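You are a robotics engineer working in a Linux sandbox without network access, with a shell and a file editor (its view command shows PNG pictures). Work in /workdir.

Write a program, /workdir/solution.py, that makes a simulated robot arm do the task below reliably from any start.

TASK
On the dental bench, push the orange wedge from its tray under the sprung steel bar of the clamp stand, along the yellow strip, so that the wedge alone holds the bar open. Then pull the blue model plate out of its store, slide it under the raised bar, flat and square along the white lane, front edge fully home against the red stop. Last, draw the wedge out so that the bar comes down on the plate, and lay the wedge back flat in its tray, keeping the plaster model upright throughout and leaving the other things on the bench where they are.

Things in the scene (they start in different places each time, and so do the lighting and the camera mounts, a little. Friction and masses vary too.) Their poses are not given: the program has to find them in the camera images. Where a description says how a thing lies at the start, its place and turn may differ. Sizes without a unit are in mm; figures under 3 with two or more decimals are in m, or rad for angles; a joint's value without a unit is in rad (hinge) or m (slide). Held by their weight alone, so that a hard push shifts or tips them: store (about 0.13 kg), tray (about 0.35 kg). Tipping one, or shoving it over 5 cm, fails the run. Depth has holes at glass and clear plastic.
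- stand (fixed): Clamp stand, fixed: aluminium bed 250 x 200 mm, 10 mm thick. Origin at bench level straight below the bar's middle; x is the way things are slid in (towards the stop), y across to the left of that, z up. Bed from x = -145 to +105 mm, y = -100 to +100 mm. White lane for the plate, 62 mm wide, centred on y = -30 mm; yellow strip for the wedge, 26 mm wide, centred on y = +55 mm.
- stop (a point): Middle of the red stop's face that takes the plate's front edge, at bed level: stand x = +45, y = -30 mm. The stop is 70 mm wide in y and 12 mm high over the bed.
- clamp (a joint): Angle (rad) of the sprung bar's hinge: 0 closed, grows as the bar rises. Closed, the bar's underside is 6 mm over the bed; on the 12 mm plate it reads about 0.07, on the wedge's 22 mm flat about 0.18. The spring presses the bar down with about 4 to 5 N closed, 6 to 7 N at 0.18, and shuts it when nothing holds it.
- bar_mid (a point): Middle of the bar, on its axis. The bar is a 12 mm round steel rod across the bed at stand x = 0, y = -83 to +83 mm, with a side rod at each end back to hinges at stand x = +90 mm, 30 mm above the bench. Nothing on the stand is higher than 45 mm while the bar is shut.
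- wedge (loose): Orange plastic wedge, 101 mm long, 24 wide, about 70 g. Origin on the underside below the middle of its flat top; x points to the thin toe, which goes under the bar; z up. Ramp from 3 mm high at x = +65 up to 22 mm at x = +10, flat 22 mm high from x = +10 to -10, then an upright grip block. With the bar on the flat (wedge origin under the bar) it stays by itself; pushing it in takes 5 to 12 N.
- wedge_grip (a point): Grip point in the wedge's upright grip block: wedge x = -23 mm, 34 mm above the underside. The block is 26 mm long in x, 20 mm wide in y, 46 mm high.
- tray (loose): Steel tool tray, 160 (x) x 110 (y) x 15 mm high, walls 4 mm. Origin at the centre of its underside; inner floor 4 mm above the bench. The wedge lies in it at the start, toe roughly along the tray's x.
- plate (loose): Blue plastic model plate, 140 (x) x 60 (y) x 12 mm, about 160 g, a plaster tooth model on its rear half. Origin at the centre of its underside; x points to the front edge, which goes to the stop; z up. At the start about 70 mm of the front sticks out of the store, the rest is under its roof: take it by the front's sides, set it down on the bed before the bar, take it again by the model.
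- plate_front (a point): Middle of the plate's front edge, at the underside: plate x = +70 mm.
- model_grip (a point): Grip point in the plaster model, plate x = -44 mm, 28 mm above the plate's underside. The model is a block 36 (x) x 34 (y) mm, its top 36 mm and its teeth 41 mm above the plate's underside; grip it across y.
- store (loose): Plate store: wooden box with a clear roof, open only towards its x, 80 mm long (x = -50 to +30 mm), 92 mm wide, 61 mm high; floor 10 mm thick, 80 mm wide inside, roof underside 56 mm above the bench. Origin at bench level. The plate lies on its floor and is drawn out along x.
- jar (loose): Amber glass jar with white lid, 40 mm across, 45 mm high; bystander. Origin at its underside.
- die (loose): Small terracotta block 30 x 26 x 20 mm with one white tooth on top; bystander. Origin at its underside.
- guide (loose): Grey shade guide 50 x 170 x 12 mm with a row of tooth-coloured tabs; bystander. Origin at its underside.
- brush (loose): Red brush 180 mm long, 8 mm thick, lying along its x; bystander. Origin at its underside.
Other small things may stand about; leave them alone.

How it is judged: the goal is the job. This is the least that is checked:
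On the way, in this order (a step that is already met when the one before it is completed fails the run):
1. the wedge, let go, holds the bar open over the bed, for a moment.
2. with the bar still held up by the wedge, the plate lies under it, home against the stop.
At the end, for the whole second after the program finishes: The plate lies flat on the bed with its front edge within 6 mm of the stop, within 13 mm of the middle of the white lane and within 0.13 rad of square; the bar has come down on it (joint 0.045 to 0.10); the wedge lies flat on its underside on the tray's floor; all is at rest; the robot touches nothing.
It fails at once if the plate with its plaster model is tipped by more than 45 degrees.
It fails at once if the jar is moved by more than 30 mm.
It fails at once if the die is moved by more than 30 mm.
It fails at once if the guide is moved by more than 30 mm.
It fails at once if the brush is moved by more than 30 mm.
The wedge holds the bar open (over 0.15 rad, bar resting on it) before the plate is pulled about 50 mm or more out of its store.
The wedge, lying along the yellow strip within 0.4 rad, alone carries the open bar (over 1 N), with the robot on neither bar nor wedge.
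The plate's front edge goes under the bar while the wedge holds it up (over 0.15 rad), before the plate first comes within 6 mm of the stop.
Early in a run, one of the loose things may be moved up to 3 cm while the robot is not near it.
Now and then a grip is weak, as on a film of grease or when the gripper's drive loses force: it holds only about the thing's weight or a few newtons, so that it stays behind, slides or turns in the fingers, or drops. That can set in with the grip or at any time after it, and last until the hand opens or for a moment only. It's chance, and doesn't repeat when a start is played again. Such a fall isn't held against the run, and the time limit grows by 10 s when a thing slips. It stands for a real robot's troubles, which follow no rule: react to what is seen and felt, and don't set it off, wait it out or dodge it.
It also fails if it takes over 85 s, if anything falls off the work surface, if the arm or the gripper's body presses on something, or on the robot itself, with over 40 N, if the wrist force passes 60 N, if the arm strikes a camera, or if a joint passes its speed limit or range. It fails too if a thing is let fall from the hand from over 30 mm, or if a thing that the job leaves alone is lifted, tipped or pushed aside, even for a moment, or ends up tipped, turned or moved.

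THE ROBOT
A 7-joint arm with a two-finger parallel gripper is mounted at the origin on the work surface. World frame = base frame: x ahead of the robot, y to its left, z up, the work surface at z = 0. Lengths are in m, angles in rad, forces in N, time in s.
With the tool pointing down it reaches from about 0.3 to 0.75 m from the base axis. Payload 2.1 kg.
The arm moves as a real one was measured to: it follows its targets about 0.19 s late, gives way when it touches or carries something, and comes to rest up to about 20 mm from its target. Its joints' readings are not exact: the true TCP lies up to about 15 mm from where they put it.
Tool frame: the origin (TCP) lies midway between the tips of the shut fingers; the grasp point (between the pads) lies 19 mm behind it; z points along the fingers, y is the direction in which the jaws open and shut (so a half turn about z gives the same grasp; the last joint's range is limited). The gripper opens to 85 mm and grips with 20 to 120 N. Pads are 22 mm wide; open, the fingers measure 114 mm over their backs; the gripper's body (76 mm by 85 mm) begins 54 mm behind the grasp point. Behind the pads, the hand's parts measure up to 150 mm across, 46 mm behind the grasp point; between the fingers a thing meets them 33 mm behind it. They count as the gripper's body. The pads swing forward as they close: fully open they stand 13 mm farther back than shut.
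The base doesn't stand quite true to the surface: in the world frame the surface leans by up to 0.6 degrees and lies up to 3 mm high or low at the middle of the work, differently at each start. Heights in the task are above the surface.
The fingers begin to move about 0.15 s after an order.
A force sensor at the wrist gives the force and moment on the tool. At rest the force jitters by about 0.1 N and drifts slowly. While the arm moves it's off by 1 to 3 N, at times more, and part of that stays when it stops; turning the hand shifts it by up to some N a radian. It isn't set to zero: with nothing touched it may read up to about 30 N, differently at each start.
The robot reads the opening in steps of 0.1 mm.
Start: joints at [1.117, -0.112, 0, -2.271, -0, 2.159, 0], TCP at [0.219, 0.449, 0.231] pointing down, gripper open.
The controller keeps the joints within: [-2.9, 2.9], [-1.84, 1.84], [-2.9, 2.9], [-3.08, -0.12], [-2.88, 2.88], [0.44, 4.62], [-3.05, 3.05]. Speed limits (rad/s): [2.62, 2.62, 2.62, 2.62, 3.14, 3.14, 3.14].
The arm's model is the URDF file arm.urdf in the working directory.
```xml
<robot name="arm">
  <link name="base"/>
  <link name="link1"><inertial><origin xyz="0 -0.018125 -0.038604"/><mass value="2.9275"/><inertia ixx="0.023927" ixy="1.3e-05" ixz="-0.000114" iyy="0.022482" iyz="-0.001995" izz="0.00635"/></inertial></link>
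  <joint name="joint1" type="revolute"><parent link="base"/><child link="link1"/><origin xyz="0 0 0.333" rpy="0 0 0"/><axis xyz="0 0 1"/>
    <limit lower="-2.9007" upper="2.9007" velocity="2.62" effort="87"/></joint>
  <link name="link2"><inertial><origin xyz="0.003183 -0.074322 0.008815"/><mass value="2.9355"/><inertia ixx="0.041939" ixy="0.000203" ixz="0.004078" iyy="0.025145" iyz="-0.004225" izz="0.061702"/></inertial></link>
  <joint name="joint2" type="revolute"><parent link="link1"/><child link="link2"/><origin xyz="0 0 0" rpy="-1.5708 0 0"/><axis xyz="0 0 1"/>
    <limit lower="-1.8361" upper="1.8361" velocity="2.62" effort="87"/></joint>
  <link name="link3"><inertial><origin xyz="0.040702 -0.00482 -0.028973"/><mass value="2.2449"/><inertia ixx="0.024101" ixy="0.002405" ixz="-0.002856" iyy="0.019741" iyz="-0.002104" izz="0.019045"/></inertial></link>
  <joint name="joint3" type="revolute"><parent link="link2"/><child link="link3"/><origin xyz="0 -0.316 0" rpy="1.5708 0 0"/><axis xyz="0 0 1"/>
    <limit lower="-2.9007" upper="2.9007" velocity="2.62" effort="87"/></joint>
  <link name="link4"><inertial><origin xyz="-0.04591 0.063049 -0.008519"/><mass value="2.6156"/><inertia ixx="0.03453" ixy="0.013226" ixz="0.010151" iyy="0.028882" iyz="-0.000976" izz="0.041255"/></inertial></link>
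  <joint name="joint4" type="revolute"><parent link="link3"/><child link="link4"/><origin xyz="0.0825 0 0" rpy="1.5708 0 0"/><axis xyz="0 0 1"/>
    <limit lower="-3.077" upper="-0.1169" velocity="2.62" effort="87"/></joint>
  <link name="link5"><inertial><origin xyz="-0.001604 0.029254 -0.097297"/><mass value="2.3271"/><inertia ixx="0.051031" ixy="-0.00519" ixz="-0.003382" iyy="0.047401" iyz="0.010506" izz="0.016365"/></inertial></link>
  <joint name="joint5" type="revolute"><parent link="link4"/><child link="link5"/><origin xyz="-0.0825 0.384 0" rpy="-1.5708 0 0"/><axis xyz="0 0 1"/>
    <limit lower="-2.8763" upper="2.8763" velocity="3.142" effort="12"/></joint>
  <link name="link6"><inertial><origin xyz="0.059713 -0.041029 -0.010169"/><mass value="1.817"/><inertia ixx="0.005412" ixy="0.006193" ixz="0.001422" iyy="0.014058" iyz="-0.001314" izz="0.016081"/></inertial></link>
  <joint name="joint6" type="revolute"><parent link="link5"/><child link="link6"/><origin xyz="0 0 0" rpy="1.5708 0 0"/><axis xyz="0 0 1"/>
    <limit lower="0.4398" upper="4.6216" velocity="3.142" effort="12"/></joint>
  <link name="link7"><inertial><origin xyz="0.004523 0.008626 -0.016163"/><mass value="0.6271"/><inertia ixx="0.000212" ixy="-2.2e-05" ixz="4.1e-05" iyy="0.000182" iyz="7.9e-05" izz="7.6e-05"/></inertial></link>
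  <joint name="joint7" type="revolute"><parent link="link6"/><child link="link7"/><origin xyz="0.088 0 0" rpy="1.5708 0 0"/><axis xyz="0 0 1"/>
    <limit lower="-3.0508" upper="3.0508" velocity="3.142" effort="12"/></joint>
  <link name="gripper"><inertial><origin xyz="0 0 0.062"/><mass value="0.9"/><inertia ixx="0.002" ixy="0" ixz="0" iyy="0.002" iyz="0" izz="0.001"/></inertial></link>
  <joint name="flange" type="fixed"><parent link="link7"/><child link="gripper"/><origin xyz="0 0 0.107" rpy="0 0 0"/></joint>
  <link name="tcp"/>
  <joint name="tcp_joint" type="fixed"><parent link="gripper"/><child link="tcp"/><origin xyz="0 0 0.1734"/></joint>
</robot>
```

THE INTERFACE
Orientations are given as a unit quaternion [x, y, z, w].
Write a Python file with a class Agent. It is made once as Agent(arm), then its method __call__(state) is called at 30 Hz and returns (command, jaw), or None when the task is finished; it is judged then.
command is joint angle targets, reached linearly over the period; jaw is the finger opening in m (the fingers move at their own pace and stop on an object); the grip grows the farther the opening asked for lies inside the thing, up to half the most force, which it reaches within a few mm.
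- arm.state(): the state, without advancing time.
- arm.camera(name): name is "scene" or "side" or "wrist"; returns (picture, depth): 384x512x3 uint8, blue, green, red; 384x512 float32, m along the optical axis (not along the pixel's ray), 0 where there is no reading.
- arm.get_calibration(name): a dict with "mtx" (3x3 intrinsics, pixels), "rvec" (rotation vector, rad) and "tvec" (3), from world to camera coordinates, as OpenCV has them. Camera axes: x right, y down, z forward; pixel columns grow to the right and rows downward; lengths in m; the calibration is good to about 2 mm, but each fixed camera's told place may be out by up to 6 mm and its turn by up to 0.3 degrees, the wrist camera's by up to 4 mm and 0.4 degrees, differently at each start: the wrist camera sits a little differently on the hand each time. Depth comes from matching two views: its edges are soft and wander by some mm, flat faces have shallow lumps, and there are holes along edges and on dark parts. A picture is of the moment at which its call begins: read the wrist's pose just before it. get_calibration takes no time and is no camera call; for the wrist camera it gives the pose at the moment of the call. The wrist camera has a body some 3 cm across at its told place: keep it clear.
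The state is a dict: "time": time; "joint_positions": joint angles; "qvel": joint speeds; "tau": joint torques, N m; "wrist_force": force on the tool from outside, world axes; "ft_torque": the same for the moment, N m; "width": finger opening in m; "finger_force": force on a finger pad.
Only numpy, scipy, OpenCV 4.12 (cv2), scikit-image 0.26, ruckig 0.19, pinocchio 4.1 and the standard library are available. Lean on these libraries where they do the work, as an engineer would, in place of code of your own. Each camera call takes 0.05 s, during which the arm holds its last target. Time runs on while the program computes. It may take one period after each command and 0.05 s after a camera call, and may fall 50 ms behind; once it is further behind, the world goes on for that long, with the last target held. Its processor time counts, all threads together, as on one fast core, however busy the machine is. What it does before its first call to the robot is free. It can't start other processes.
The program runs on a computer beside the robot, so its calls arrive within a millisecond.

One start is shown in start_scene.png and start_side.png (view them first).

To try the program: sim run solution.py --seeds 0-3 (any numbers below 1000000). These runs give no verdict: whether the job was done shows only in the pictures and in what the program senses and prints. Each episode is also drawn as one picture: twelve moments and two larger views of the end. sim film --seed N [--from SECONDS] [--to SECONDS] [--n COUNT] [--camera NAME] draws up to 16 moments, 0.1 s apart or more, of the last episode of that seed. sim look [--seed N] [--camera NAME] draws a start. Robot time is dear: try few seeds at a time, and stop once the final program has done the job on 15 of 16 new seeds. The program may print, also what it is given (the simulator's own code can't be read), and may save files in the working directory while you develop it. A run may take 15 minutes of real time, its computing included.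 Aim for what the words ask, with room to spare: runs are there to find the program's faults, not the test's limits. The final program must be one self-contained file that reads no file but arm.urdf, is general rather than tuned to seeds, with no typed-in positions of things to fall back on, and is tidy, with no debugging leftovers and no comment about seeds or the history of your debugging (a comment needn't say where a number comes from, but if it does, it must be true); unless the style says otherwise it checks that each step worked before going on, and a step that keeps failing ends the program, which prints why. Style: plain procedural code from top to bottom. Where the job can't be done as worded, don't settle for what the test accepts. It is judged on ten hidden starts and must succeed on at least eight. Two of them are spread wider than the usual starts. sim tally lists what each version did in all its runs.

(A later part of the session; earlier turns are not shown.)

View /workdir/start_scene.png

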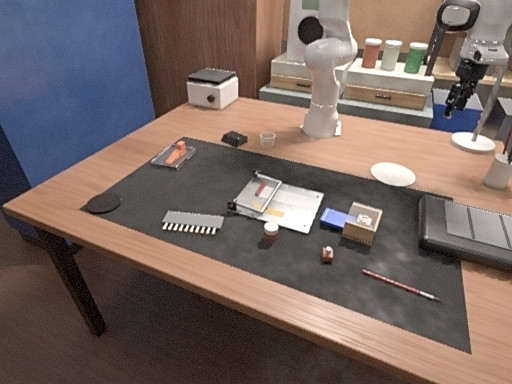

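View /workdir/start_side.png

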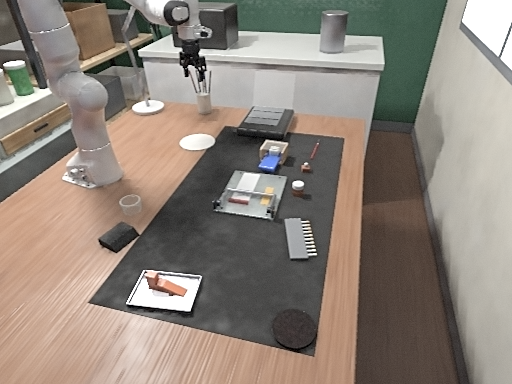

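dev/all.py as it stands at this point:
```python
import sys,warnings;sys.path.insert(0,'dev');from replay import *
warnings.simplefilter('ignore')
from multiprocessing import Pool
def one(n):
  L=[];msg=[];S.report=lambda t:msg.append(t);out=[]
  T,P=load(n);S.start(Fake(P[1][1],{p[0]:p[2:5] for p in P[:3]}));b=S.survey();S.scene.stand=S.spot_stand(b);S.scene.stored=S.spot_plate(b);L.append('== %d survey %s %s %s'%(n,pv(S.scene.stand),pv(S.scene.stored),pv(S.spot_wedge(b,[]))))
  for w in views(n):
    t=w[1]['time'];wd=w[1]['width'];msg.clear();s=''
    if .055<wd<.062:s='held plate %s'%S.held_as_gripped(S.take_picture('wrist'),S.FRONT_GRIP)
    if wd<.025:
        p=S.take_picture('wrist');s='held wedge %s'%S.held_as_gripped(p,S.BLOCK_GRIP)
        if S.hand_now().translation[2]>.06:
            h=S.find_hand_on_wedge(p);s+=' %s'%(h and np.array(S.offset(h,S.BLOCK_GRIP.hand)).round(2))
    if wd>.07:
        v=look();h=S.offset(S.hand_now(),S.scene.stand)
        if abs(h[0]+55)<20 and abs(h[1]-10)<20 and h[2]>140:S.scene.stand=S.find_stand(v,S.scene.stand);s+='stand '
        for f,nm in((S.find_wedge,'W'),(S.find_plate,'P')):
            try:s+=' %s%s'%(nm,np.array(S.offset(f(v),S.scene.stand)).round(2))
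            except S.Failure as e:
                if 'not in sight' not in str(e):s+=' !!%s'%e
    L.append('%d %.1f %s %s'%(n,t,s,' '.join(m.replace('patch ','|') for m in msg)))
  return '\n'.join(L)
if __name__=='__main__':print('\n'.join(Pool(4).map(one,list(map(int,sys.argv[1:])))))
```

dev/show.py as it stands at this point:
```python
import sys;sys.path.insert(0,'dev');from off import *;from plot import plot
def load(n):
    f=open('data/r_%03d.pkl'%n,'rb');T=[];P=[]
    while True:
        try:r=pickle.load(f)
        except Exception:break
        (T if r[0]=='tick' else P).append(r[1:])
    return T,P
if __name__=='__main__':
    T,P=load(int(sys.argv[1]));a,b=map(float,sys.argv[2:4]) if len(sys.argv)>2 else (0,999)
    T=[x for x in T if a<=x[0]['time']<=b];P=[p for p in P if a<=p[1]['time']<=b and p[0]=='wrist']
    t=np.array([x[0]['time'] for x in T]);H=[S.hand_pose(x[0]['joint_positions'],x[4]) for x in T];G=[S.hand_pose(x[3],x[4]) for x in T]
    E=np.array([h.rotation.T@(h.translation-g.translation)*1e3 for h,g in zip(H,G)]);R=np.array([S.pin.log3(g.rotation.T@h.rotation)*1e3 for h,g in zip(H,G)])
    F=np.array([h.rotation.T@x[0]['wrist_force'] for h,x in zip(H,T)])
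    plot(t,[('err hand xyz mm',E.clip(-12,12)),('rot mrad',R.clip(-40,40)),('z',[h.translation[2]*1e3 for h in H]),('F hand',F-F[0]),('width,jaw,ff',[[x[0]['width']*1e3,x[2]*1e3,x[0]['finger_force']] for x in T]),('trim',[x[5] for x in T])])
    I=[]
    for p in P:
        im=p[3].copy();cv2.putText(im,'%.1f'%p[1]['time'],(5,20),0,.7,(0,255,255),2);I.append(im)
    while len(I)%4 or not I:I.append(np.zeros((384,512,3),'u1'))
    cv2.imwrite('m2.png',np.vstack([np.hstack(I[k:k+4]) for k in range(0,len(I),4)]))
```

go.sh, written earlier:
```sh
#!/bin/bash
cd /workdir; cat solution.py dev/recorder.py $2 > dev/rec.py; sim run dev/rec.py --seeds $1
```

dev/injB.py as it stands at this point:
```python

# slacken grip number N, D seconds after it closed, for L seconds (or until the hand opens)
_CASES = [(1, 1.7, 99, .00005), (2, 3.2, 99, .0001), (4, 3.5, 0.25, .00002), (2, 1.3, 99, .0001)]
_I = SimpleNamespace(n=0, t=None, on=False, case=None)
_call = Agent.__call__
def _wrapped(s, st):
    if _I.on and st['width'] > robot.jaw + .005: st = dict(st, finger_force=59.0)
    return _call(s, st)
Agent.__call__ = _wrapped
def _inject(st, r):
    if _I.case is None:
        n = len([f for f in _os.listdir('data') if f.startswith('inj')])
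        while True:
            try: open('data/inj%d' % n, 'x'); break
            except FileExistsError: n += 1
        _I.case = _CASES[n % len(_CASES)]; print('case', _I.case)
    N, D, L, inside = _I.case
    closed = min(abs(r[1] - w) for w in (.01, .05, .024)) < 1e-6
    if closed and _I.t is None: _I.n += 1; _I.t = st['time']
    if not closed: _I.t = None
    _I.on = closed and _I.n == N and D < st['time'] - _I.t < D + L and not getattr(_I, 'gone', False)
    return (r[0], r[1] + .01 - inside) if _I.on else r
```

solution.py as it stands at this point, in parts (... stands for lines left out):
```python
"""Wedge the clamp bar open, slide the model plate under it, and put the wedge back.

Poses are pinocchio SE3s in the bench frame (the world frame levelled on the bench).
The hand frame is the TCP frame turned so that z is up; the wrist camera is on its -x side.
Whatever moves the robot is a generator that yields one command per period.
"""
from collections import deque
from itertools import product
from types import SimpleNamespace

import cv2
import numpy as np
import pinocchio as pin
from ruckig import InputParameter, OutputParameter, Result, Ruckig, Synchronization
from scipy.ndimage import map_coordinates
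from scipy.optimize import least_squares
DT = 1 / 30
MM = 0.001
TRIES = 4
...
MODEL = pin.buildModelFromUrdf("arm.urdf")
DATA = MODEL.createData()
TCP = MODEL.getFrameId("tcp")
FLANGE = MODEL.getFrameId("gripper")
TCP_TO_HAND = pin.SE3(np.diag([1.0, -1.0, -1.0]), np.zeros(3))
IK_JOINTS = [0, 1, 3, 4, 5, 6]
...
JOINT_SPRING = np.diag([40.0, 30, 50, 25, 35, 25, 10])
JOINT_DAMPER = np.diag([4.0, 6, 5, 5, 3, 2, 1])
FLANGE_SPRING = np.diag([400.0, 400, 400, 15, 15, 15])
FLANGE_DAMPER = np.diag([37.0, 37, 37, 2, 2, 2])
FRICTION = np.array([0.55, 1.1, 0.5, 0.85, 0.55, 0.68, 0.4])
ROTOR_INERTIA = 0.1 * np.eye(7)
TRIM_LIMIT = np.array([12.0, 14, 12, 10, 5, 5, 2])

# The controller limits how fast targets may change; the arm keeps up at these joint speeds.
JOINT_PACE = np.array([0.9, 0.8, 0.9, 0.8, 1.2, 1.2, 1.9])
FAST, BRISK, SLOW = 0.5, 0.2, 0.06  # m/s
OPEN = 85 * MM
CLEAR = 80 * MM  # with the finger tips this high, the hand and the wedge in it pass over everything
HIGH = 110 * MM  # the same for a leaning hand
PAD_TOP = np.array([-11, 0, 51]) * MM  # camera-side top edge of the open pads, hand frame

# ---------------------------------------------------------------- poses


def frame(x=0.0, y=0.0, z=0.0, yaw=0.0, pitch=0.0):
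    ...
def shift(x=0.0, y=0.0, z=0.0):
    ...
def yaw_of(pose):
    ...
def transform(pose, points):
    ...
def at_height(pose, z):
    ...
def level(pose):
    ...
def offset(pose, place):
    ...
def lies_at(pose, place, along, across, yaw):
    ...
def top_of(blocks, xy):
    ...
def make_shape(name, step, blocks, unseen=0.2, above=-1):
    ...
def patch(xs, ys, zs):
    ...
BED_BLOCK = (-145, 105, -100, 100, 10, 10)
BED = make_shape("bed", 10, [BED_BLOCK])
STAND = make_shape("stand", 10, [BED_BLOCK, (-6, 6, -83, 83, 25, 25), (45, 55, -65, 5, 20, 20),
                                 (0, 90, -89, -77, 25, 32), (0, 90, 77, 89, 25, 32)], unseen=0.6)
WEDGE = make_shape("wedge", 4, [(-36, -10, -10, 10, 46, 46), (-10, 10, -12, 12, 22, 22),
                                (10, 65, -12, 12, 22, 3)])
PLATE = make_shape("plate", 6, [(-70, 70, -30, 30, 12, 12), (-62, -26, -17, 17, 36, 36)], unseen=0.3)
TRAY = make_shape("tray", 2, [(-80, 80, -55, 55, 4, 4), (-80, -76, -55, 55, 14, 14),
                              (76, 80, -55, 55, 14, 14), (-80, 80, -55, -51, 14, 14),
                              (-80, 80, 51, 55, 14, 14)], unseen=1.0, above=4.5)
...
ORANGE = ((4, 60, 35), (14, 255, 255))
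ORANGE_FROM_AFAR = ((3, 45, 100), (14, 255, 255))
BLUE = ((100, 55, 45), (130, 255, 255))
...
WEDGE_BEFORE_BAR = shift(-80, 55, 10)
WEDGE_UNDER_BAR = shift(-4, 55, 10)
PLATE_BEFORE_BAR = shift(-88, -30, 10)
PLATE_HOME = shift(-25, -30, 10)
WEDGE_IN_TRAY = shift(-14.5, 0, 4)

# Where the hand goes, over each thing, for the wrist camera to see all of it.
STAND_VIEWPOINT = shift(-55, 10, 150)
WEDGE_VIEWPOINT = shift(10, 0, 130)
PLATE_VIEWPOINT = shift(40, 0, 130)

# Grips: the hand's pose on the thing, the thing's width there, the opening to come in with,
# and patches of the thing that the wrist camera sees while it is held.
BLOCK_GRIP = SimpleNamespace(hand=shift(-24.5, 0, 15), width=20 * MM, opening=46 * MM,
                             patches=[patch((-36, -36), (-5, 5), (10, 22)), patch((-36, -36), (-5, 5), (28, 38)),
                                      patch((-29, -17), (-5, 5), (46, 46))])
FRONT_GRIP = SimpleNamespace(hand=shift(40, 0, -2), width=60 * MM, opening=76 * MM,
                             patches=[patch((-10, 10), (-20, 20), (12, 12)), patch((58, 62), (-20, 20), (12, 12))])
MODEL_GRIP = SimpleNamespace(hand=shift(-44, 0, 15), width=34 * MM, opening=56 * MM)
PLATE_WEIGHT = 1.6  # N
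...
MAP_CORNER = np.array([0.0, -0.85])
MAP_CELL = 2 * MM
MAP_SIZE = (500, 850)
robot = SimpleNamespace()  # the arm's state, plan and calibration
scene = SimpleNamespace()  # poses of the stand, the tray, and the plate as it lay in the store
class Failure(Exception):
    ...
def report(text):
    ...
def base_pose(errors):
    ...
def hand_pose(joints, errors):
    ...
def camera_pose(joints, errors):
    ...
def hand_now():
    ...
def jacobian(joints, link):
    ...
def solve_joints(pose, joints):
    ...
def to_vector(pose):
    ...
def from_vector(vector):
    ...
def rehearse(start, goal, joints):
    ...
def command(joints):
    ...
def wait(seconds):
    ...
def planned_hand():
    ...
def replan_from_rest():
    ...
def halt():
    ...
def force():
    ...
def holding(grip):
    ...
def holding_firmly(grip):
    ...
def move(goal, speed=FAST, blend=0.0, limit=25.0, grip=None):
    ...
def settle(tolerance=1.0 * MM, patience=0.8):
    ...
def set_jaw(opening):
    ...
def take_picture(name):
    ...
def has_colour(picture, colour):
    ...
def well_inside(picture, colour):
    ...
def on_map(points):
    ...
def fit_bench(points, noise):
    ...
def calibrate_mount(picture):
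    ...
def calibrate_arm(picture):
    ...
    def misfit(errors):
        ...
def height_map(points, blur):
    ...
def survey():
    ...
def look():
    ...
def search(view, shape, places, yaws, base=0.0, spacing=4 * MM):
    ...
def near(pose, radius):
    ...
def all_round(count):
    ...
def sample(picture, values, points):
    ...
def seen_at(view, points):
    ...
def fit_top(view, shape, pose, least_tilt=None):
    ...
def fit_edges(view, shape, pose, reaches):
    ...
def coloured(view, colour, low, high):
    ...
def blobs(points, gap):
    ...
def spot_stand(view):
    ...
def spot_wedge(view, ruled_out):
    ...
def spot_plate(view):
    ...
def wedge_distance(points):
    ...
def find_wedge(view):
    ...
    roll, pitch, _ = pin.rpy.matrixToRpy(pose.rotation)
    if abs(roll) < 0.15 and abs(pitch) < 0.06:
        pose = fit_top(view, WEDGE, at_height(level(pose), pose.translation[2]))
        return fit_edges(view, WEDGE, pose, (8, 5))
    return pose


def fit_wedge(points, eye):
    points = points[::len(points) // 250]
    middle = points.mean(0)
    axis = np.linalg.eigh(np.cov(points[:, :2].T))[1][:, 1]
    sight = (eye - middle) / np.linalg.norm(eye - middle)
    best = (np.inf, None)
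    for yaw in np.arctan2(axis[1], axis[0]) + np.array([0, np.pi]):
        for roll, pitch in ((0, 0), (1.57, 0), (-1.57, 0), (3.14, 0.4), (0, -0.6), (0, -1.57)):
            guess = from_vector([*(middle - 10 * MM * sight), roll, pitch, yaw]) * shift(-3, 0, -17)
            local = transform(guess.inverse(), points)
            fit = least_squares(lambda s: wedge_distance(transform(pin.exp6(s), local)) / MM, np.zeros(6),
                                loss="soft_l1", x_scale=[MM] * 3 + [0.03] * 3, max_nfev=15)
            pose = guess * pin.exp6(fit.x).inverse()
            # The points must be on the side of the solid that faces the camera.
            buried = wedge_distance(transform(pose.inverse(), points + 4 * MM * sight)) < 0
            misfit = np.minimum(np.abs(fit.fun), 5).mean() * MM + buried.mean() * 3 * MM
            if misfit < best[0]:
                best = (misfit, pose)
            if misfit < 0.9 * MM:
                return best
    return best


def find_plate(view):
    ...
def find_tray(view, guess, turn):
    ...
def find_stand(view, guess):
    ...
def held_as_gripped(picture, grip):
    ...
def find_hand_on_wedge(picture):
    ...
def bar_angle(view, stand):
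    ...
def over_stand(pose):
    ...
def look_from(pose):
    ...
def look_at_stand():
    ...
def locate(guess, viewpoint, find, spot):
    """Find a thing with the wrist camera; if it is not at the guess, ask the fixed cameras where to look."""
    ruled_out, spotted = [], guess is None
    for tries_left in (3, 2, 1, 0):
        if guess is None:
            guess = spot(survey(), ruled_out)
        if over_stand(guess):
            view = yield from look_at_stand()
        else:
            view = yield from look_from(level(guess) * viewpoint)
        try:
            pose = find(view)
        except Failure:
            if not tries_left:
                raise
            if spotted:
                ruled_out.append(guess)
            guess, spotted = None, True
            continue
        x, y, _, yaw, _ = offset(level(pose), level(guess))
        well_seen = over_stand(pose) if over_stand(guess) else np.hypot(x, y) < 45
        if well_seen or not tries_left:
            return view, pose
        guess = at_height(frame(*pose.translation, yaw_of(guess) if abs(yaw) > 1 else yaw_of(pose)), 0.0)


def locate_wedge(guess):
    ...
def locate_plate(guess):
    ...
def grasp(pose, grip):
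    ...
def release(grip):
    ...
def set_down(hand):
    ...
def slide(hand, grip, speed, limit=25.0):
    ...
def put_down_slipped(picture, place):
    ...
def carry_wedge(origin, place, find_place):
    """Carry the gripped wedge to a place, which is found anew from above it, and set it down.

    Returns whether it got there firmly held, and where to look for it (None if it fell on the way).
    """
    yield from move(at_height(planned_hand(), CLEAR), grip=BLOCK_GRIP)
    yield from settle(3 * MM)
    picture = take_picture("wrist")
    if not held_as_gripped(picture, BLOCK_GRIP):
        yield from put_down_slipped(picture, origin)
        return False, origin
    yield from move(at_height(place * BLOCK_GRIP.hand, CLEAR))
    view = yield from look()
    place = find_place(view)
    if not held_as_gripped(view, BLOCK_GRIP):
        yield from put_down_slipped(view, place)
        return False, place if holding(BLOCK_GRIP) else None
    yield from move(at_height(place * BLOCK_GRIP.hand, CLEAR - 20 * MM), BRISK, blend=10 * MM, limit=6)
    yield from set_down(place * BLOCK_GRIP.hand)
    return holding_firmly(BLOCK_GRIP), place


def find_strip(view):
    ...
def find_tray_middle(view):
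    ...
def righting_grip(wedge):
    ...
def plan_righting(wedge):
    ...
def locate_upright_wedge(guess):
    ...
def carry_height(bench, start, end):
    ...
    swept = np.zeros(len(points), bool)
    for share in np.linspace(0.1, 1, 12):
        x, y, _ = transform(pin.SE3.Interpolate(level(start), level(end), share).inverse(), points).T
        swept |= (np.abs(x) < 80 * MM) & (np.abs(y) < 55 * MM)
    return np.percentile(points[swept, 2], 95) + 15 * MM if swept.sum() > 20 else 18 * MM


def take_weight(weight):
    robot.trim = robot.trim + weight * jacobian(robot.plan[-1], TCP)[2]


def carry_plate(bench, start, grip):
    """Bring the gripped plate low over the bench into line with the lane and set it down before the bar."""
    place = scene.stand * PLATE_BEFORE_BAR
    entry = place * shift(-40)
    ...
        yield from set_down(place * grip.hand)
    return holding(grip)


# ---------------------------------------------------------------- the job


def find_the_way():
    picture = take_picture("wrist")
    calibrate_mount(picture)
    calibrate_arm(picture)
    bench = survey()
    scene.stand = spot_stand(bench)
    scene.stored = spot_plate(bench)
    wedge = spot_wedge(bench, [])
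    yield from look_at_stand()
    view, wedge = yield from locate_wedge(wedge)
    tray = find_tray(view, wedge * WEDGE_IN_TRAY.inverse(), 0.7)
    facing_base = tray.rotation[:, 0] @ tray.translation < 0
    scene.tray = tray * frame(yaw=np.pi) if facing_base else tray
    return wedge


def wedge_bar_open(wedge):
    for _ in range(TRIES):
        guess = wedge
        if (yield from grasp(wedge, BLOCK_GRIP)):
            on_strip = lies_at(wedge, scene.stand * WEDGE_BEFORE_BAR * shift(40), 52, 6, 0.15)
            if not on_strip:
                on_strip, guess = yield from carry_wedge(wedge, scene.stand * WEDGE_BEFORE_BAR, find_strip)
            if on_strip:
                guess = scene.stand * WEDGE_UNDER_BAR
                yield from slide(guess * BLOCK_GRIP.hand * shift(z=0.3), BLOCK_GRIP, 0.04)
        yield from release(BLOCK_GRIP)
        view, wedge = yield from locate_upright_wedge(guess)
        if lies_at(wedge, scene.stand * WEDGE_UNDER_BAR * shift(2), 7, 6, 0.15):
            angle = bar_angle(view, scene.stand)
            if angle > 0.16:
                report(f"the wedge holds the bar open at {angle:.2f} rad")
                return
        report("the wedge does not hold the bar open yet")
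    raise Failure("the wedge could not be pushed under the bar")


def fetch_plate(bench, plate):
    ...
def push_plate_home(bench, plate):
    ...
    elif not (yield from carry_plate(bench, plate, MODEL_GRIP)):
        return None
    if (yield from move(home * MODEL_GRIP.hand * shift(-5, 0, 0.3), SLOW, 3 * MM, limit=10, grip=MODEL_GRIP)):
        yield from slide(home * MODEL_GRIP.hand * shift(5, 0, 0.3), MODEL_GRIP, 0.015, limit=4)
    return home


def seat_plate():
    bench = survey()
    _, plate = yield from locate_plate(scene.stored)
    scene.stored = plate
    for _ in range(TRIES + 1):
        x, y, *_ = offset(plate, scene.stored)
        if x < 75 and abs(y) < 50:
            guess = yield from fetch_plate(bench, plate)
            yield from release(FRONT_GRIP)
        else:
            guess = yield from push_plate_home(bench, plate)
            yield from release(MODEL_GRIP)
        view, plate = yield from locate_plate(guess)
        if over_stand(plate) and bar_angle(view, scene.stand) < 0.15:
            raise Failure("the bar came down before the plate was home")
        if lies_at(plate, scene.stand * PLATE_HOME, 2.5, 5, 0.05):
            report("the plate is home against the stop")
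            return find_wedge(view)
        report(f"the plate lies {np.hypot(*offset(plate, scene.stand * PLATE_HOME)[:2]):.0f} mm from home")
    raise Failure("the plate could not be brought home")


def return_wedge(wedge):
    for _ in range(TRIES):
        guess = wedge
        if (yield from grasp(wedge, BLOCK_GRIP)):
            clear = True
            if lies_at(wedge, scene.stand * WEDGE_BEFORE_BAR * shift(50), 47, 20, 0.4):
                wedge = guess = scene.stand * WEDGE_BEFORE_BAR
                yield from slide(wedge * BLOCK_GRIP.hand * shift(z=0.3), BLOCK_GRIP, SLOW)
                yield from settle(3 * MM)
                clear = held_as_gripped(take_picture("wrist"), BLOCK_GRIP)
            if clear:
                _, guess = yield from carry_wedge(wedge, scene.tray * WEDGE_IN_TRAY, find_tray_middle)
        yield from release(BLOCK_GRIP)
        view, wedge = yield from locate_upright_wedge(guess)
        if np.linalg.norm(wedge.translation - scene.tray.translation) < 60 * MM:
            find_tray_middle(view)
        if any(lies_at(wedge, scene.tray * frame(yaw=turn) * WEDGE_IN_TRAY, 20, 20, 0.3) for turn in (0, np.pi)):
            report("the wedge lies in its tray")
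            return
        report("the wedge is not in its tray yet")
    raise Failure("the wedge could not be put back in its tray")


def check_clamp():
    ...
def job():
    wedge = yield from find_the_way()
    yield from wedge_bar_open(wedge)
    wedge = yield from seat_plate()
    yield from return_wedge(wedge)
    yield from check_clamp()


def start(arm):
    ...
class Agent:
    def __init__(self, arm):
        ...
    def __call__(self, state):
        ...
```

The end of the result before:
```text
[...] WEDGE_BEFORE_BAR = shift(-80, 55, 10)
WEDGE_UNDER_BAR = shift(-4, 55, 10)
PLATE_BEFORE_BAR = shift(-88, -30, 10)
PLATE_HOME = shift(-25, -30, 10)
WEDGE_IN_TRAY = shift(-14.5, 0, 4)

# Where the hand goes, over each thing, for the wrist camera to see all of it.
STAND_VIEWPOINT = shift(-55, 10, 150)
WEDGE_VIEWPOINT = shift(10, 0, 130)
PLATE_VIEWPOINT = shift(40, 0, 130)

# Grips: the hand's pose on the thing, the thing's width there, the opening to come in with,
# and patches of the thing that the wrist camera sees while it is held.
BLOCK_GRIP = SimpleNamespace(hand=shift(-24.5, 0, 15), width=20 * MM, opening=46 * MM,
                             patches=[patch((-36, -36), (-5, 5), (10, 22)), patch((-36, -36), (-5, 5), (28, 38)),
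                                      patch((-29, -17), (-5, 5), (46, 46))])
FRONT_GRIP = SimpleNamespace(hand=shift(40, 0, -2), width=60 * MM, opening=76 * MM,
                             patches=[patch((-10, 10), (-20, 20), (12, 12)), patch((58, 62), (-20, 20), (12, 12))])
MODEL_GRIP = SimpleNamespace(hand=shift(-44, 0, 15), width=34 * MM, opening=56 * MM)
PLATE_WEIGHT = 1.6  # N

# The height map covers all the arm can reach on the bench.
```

```bash
cd /workdir && python3 - <<'E'
exec(open('dev/ed.py').read())
rep('''from collections import deque
''','''from collections import deque
from contextlib import suppress
''')
rep('''    place = find_place(view)
''','''    with suppress(Failure):  # if it cannot be made out now, the place stays as it was last seen
        place = find_place(view)
''')
rep('''        well_seen = over_stand(pose) if over_stand(guess) else np.hypot(x, y) < 45
''','''        well_seen = over_stand(pose) if over_stand(guess) else np.hypot(x, y) < 45 and not over_stand(pose)
''')
rep('''            return find_wedge(view)
''','''            return
''')
rep('''def return_wedge(wedge):
''','''def return_wedge():
    _, wedge = yield from locate_upright_wedge(scene.stand * WEDGE_UNDER_BAR)
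''')
rep('''    wedge = yield from seat_plate()
    yield from return_wedge(wedge)
''','''    yield from seat_plate()
    yield from return_wedge()
''')
rep('''def find_the_way():
''','''def find_the_way():
    """Calibrate, find the stand, the plate and the tray, and return the wedge's pose."""
''')
rep('find_the_way','take_stock')
rep('''def wedge_bar_open(wedge):
''','''def wedge_bar_open(wedge):
    """Bring the wedge onto the yellow strip and push it in until the bar rests on its flat."""
''')
rep('''def seat_plate():
''','''def seat_plate():
    """Move the plate on from wherever it is seen to lie, until it is home."""
''')
rep('''def return_wedge():
''','''def return_wedge():
    """Draw the wedge out from under the bar and lay it in the middle of the tray."""
''')
rep('''def fit_wedge(points, eye):
''','''def fit_wedge(points, eye):
    """The misfit and the pose of the wedge's solid on points seen from `eye`."""
''')
rep('''def take_weight(weight):
''','''def take_weight(weight):
    """Add the torques that carry a load, so that the arm does not sag under it."""
''')
rep("HIGH = 110 * MM  # the same for a leaning hand","HIGH = 110 * MM  # the same for a hand that leans, or that turns before it is fully up")
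rep('''# Grips: the hand's pose on the thing, the thing's width there, the opening to come in with,
# and patches of the thing that the wrist camera sees while it is held.''','''# Grips: the hand's pose on the thing, the thing's width there, the opening to come in with, and,
# where slipping is checked by sight, patches of the thing that the wrist camera sees while it is held.''')
save()
E
cat > dev/injC.py <<'E'

# open grip number N by `out` for L seconds once the hand is D mm from where it closed
_CASES = [(2, 86, 0.4, .004), (2, 125, 0.4, .004), (1, 190, 0.4, .004), (4, 220, 0.07, .0006)]
_I = SimpleNamespace(n=0, p=None, t=None, case=None)
def _inject(st, r):
    if _I.case is None:
        n = len([f for f in _os.listdir('data') if f.startswith('inj')])
        while True:
            try: open('data/inj%d' % n, 'x'); break
            except FileExistsError: n += 1
        _I.case = _CASES[n % len(_CASES)]; print('case', _I.case)
    N, D, L, out = _I.case
    closed = min(abs(r[1] - w) for w in (.01, .05, .024)) < 1e-6
    if closed and _I.p is None: _I.n += 1; _I.p = hand_now().translation.copy()
    if not closed: _I.p = None
    if closed and _I.n == N and _I.t is None and np.linalg.norm(hand_now().translation - _I.p) > D / 1000:
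        _I.t = st['time']; print('let go at', round(_I.t, 1))
    return (r[0], r[1] + .01 + out) if closed and _I.t is not None and st['time'] - _I.t < L else r
E
OMP_NUM_THREADS=1 python3 dev/all.py 36 37 | cut -c1-170 && bash dev/go.sh 40-43 dev/injC.py > log6.txt 2>&1; cat log6.txt
```

```text
== 36 survey [468.   -96.     0.    -1.44] [662.94  237.841   0.     -2.33 ] [ 464.934 -374.817    0.       0.517]
36 3.0 stand  
36 5.4  W[272.04 -20.78   3.46   1.98   0.  ] 
36 8.4 held wedge True [ 0.52  0.   -0.3   0.    0.02] 
36 10.9 held wedge True [ 0.28  0.   -0.28  0.    0.  ] 
36 15.9 stand  W[-1.55 54.57  9.76 -0.    0.  ] 
36 18.2  P[-335.34  185.13    9.92    0.13    0.  ] 
36 23.5 held plate True 
36 28.4 stand  W[-1.92 54.22  9.5  -0.01  0.  ] P[-87.93 -30.62   9.66  -0.     0.  ] 
36 34.6 stand  W[-1.44 54.2   9.6  -0.01  0.  ] P[-24.81 -30.48   9.79  -0.     0.  ] 
36 38.6 held wedge True 
36 39.5 held wedge True [ 0.3   0.   -0.22  0.    0.  ] 
36 41.9 held wedge True [ 0.29  0.   -0.15  0.    0.  ] 
36 44.9  W[291.8  -25.44   3.21   1.78   0.  ] 
36 47.2 stand  P[-24.96 -30.56  10.11  -0.01   0.  ] 
== 37 survey [588.    -96.      0.     -1.702] [434.023 213.619   0.     -1.918] [ 579.721 -403.633    0.       0.303]
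37 3.3 stand  
37 5.6  W[305.33  26.36   3.89   1.84   0.  ] 
37 9.5 held wedge True [ 0.25  0.   -0.36  0.    0.02] 
37 11.8 held wedge True [-0.08  0.   -0.26  0.    0.  ] 
37 16.8 stand  W[-1.7  54.62  9.79 -0.01  0.  ] 
37 18.7  P[-287.12 -207.27   10.22   -0.18    0.  ] 
37 23.5 held plate True 
37 27.8 stand  W[-2.03 54.23  9.88 -0.01  0.  ] P[-87.6  -29.21   9.85  -0.01   0.  ] 
37 35.7 stand  W[-2.39 54.54  9.97 -0.02  0.  ] P[-24.94 -29.49   9.81  -0.01   0.  ] 
37 39.7 held wedge True 
37 40.6 held wedge True [-0.08  0.   -0.23  0.    0.  ] 
37 42.9 held wedge True [ 0.11  0.   -0.27  0.    0.  ] 
37 45.9  W[291.32  12.85   3.85   1.85   0.  ] 
37 48.3 stand  P[-24.79 -29.24   9.93  -0.     0.  ] 
seed 40: ran (49.7 s, 1.02 s of it while the program computed)
  peaks (forces smoothed over 0.04 s; joint_speed as a share of its limit): {'wrist_N': 8.8, 'joint_speed': 0.61}
  printed:
    record 40
    case (2, 86, 0.4, 0.004)
     15.8 s  the wedge holds the bar open at 0.17 rad
    let go at 22.2
     22.4 s  the grip has given way
     25.1 s  the plate lies 248 mm from home
     35.3 s  the plate is home against the stop
     45.9 s  the wedge lies in its tray
     48.2 s  done: bar at 0.060 rad, plate -0.3 mm from the stop, 1.3 mm and -0.005 rad off the lane
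seed 41: ran (63.33 s, 1.31 s of it while the program computed)
  peaks (forces smoothed over 0.04 s; joint_speed as a share of its limit): {'wrist_N': 8.91, 'joint_speed': 0.6}
  printed:
    record 42
    case (4, 220, 0.07, 0.0006)
     15.4 s  the wedge holds the bar open at 0.17 rad
     27.4 s  the plate lies 62 mm from home
     35.5 s  the plate is home against the stop
    let go at 42.3
     42.9 s  the grip has given way
     51.6 s  the wedge is not in its tray yet
     59.7 s  the wedge lies in its tray
     61.9 s  done: bar at 0.061 rad, plate -0.4 mm from the stop, -0.3 mm and -0.001 rad off the lane
seed 42: ran (29.37 s, 0.36 s of it while the program computed)
  peaks (forces smoothed over 0.04 s; joint_speed as a share of its limit): {'wrist_N': 5.53, 'joint_speed': 0.6}
  printed:
    record 41
    case (1, 190, 0.4, 0.004)
    let go at 9.5
     10.7 s  the grip has given way
     28.0 s  giving up: the wedge is not in sight
seed 43: ran (53.51 s, 1.12 s of it while the program computed)
  peaks (forces smoothed over 0.04 s; joint_speed as a share of its limit): {'wrist_N': 19.34, 'joint_speed': 0.59}
  printed:
    record 39
    case (2, 125, 0.4, 0.004)
     15.8 s  the wedge holds the bar open at 0.17 rad
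     21.3 s  the plate caught on something, or the grip gave way
     22.8 s  the plate lies 422 mm from home
     32.7 s  the plate lies 60 mm from home
     39.9 s  the plate is home against the stop
     50.2 s  the wedge lies in its tray
     52.1 s  done: bar at 0.062 rad, plate -0.3 mm from the stop, 0.1 mm and -0.006 rad off the lane
seed 40 drawn, picture: /workdir/pics/film_53_40.png
seed 41 drawn, picture: /workdir/pics/film_53_41.png
seed 42 drawn, picture: /workdir/pics/film_53_42.png
seed 43 drawn, picture: /workdir/pics/film_53_43.png
4 run
```

View /workdir/pics/film_53_42.png

View /workdir/pics/film_53_43.png

```bash
cd /workdir && sim tally | tail -3; python3 dev/show.py 41
```

View /workdir/m2.png

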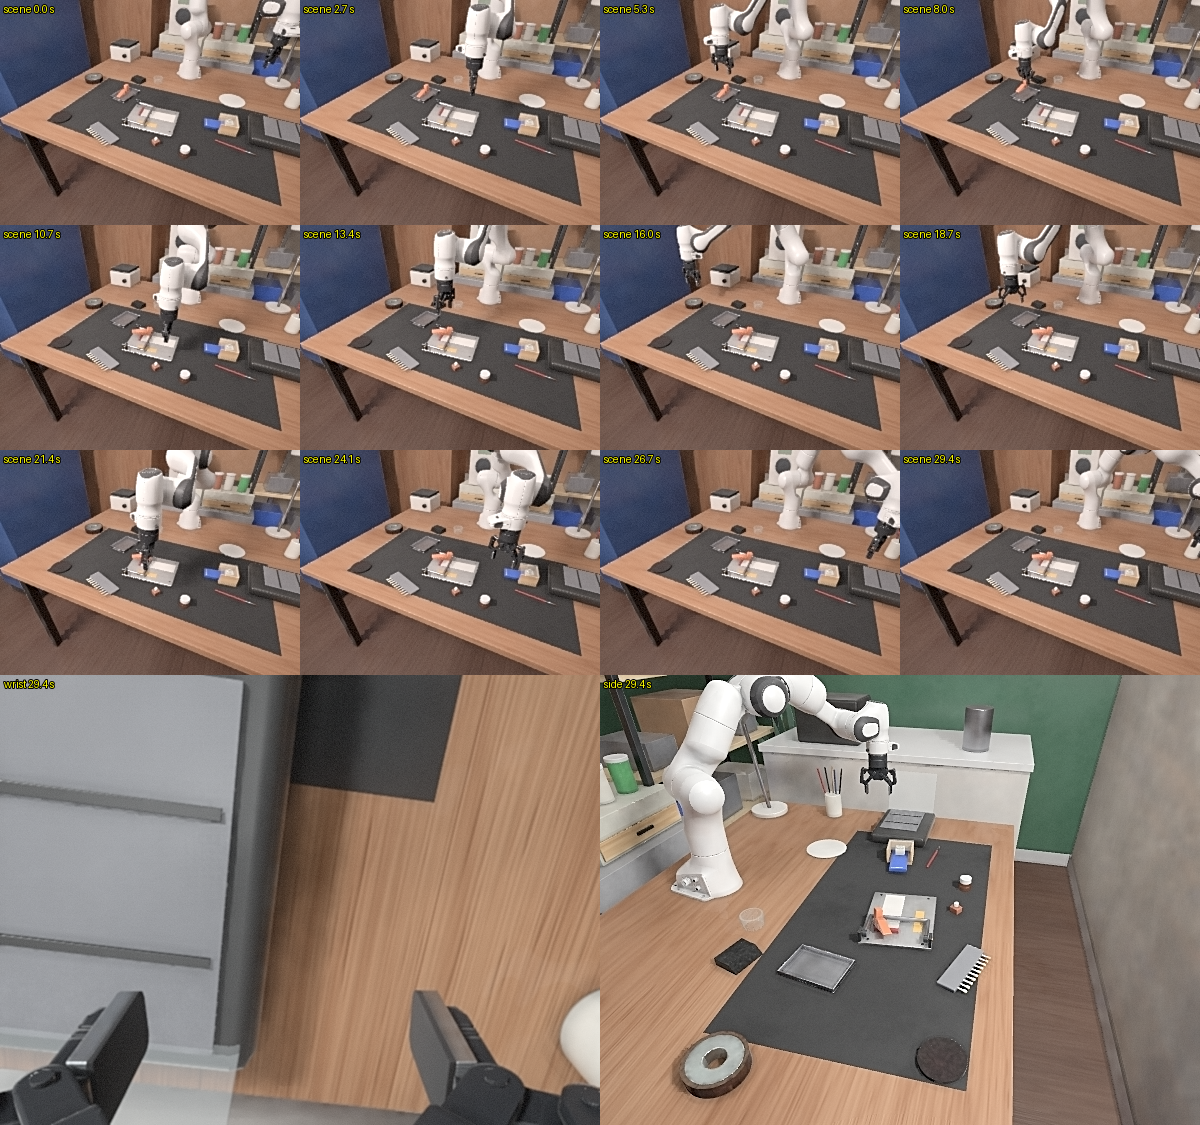

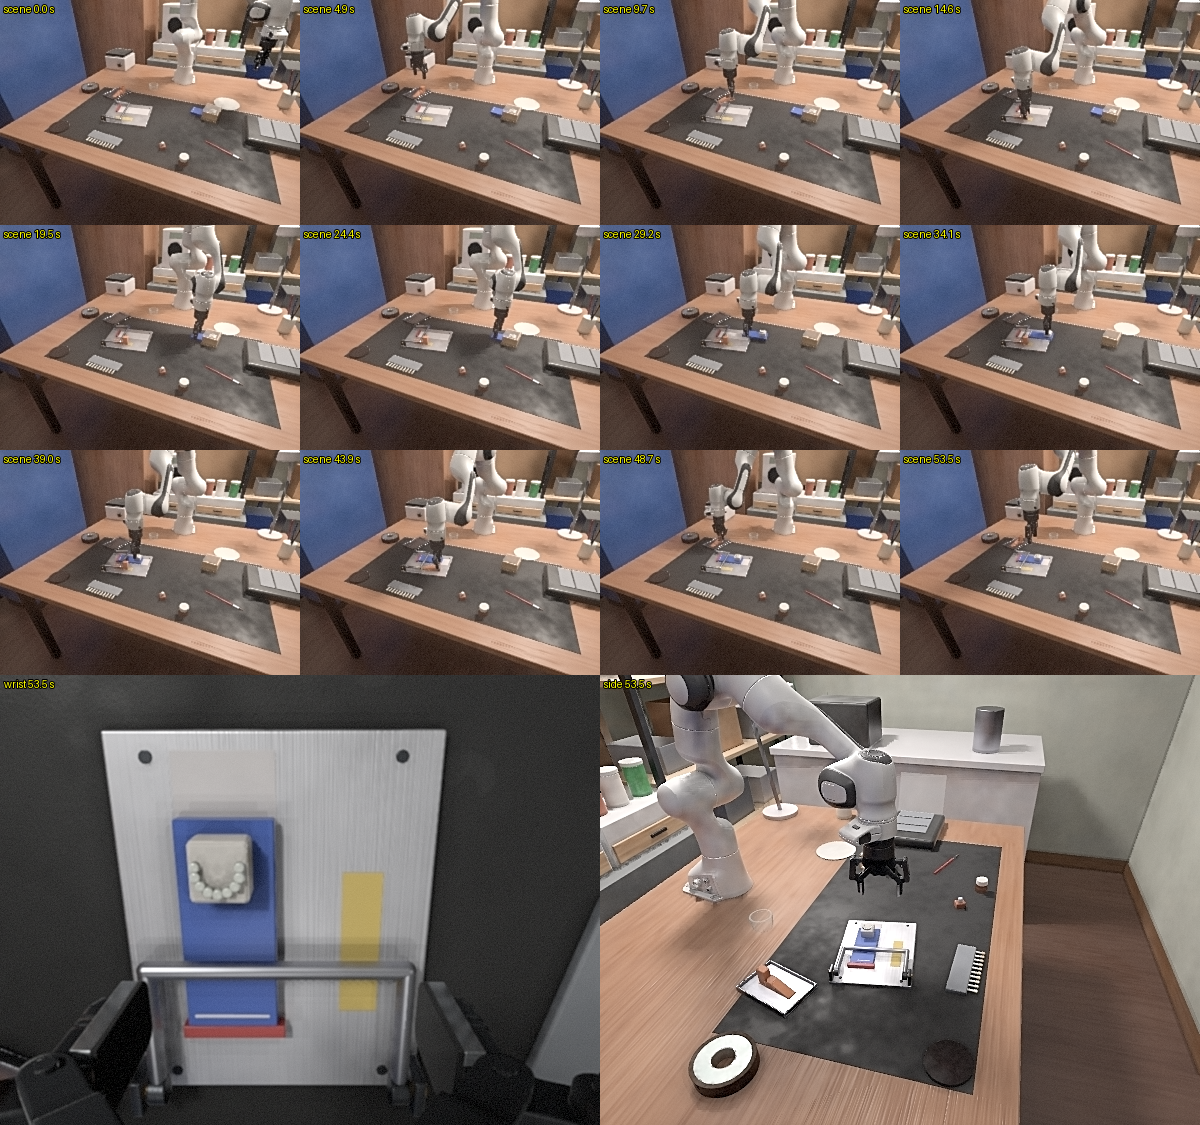

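```text
version 12, dev/rec.py: 4 runs, on seeds 33-36; peak wrist force 9 N, highest fall 0 mm, largest shift of a thing to be left alone 0 mm
version 13, dev/rec.py: 4 runs, on seeds 40-43; peak wrist force 19 N, highest fall 31 mm, largest shift of a thing to be left alone 23 mm
The program as it stands hasn't run.
```

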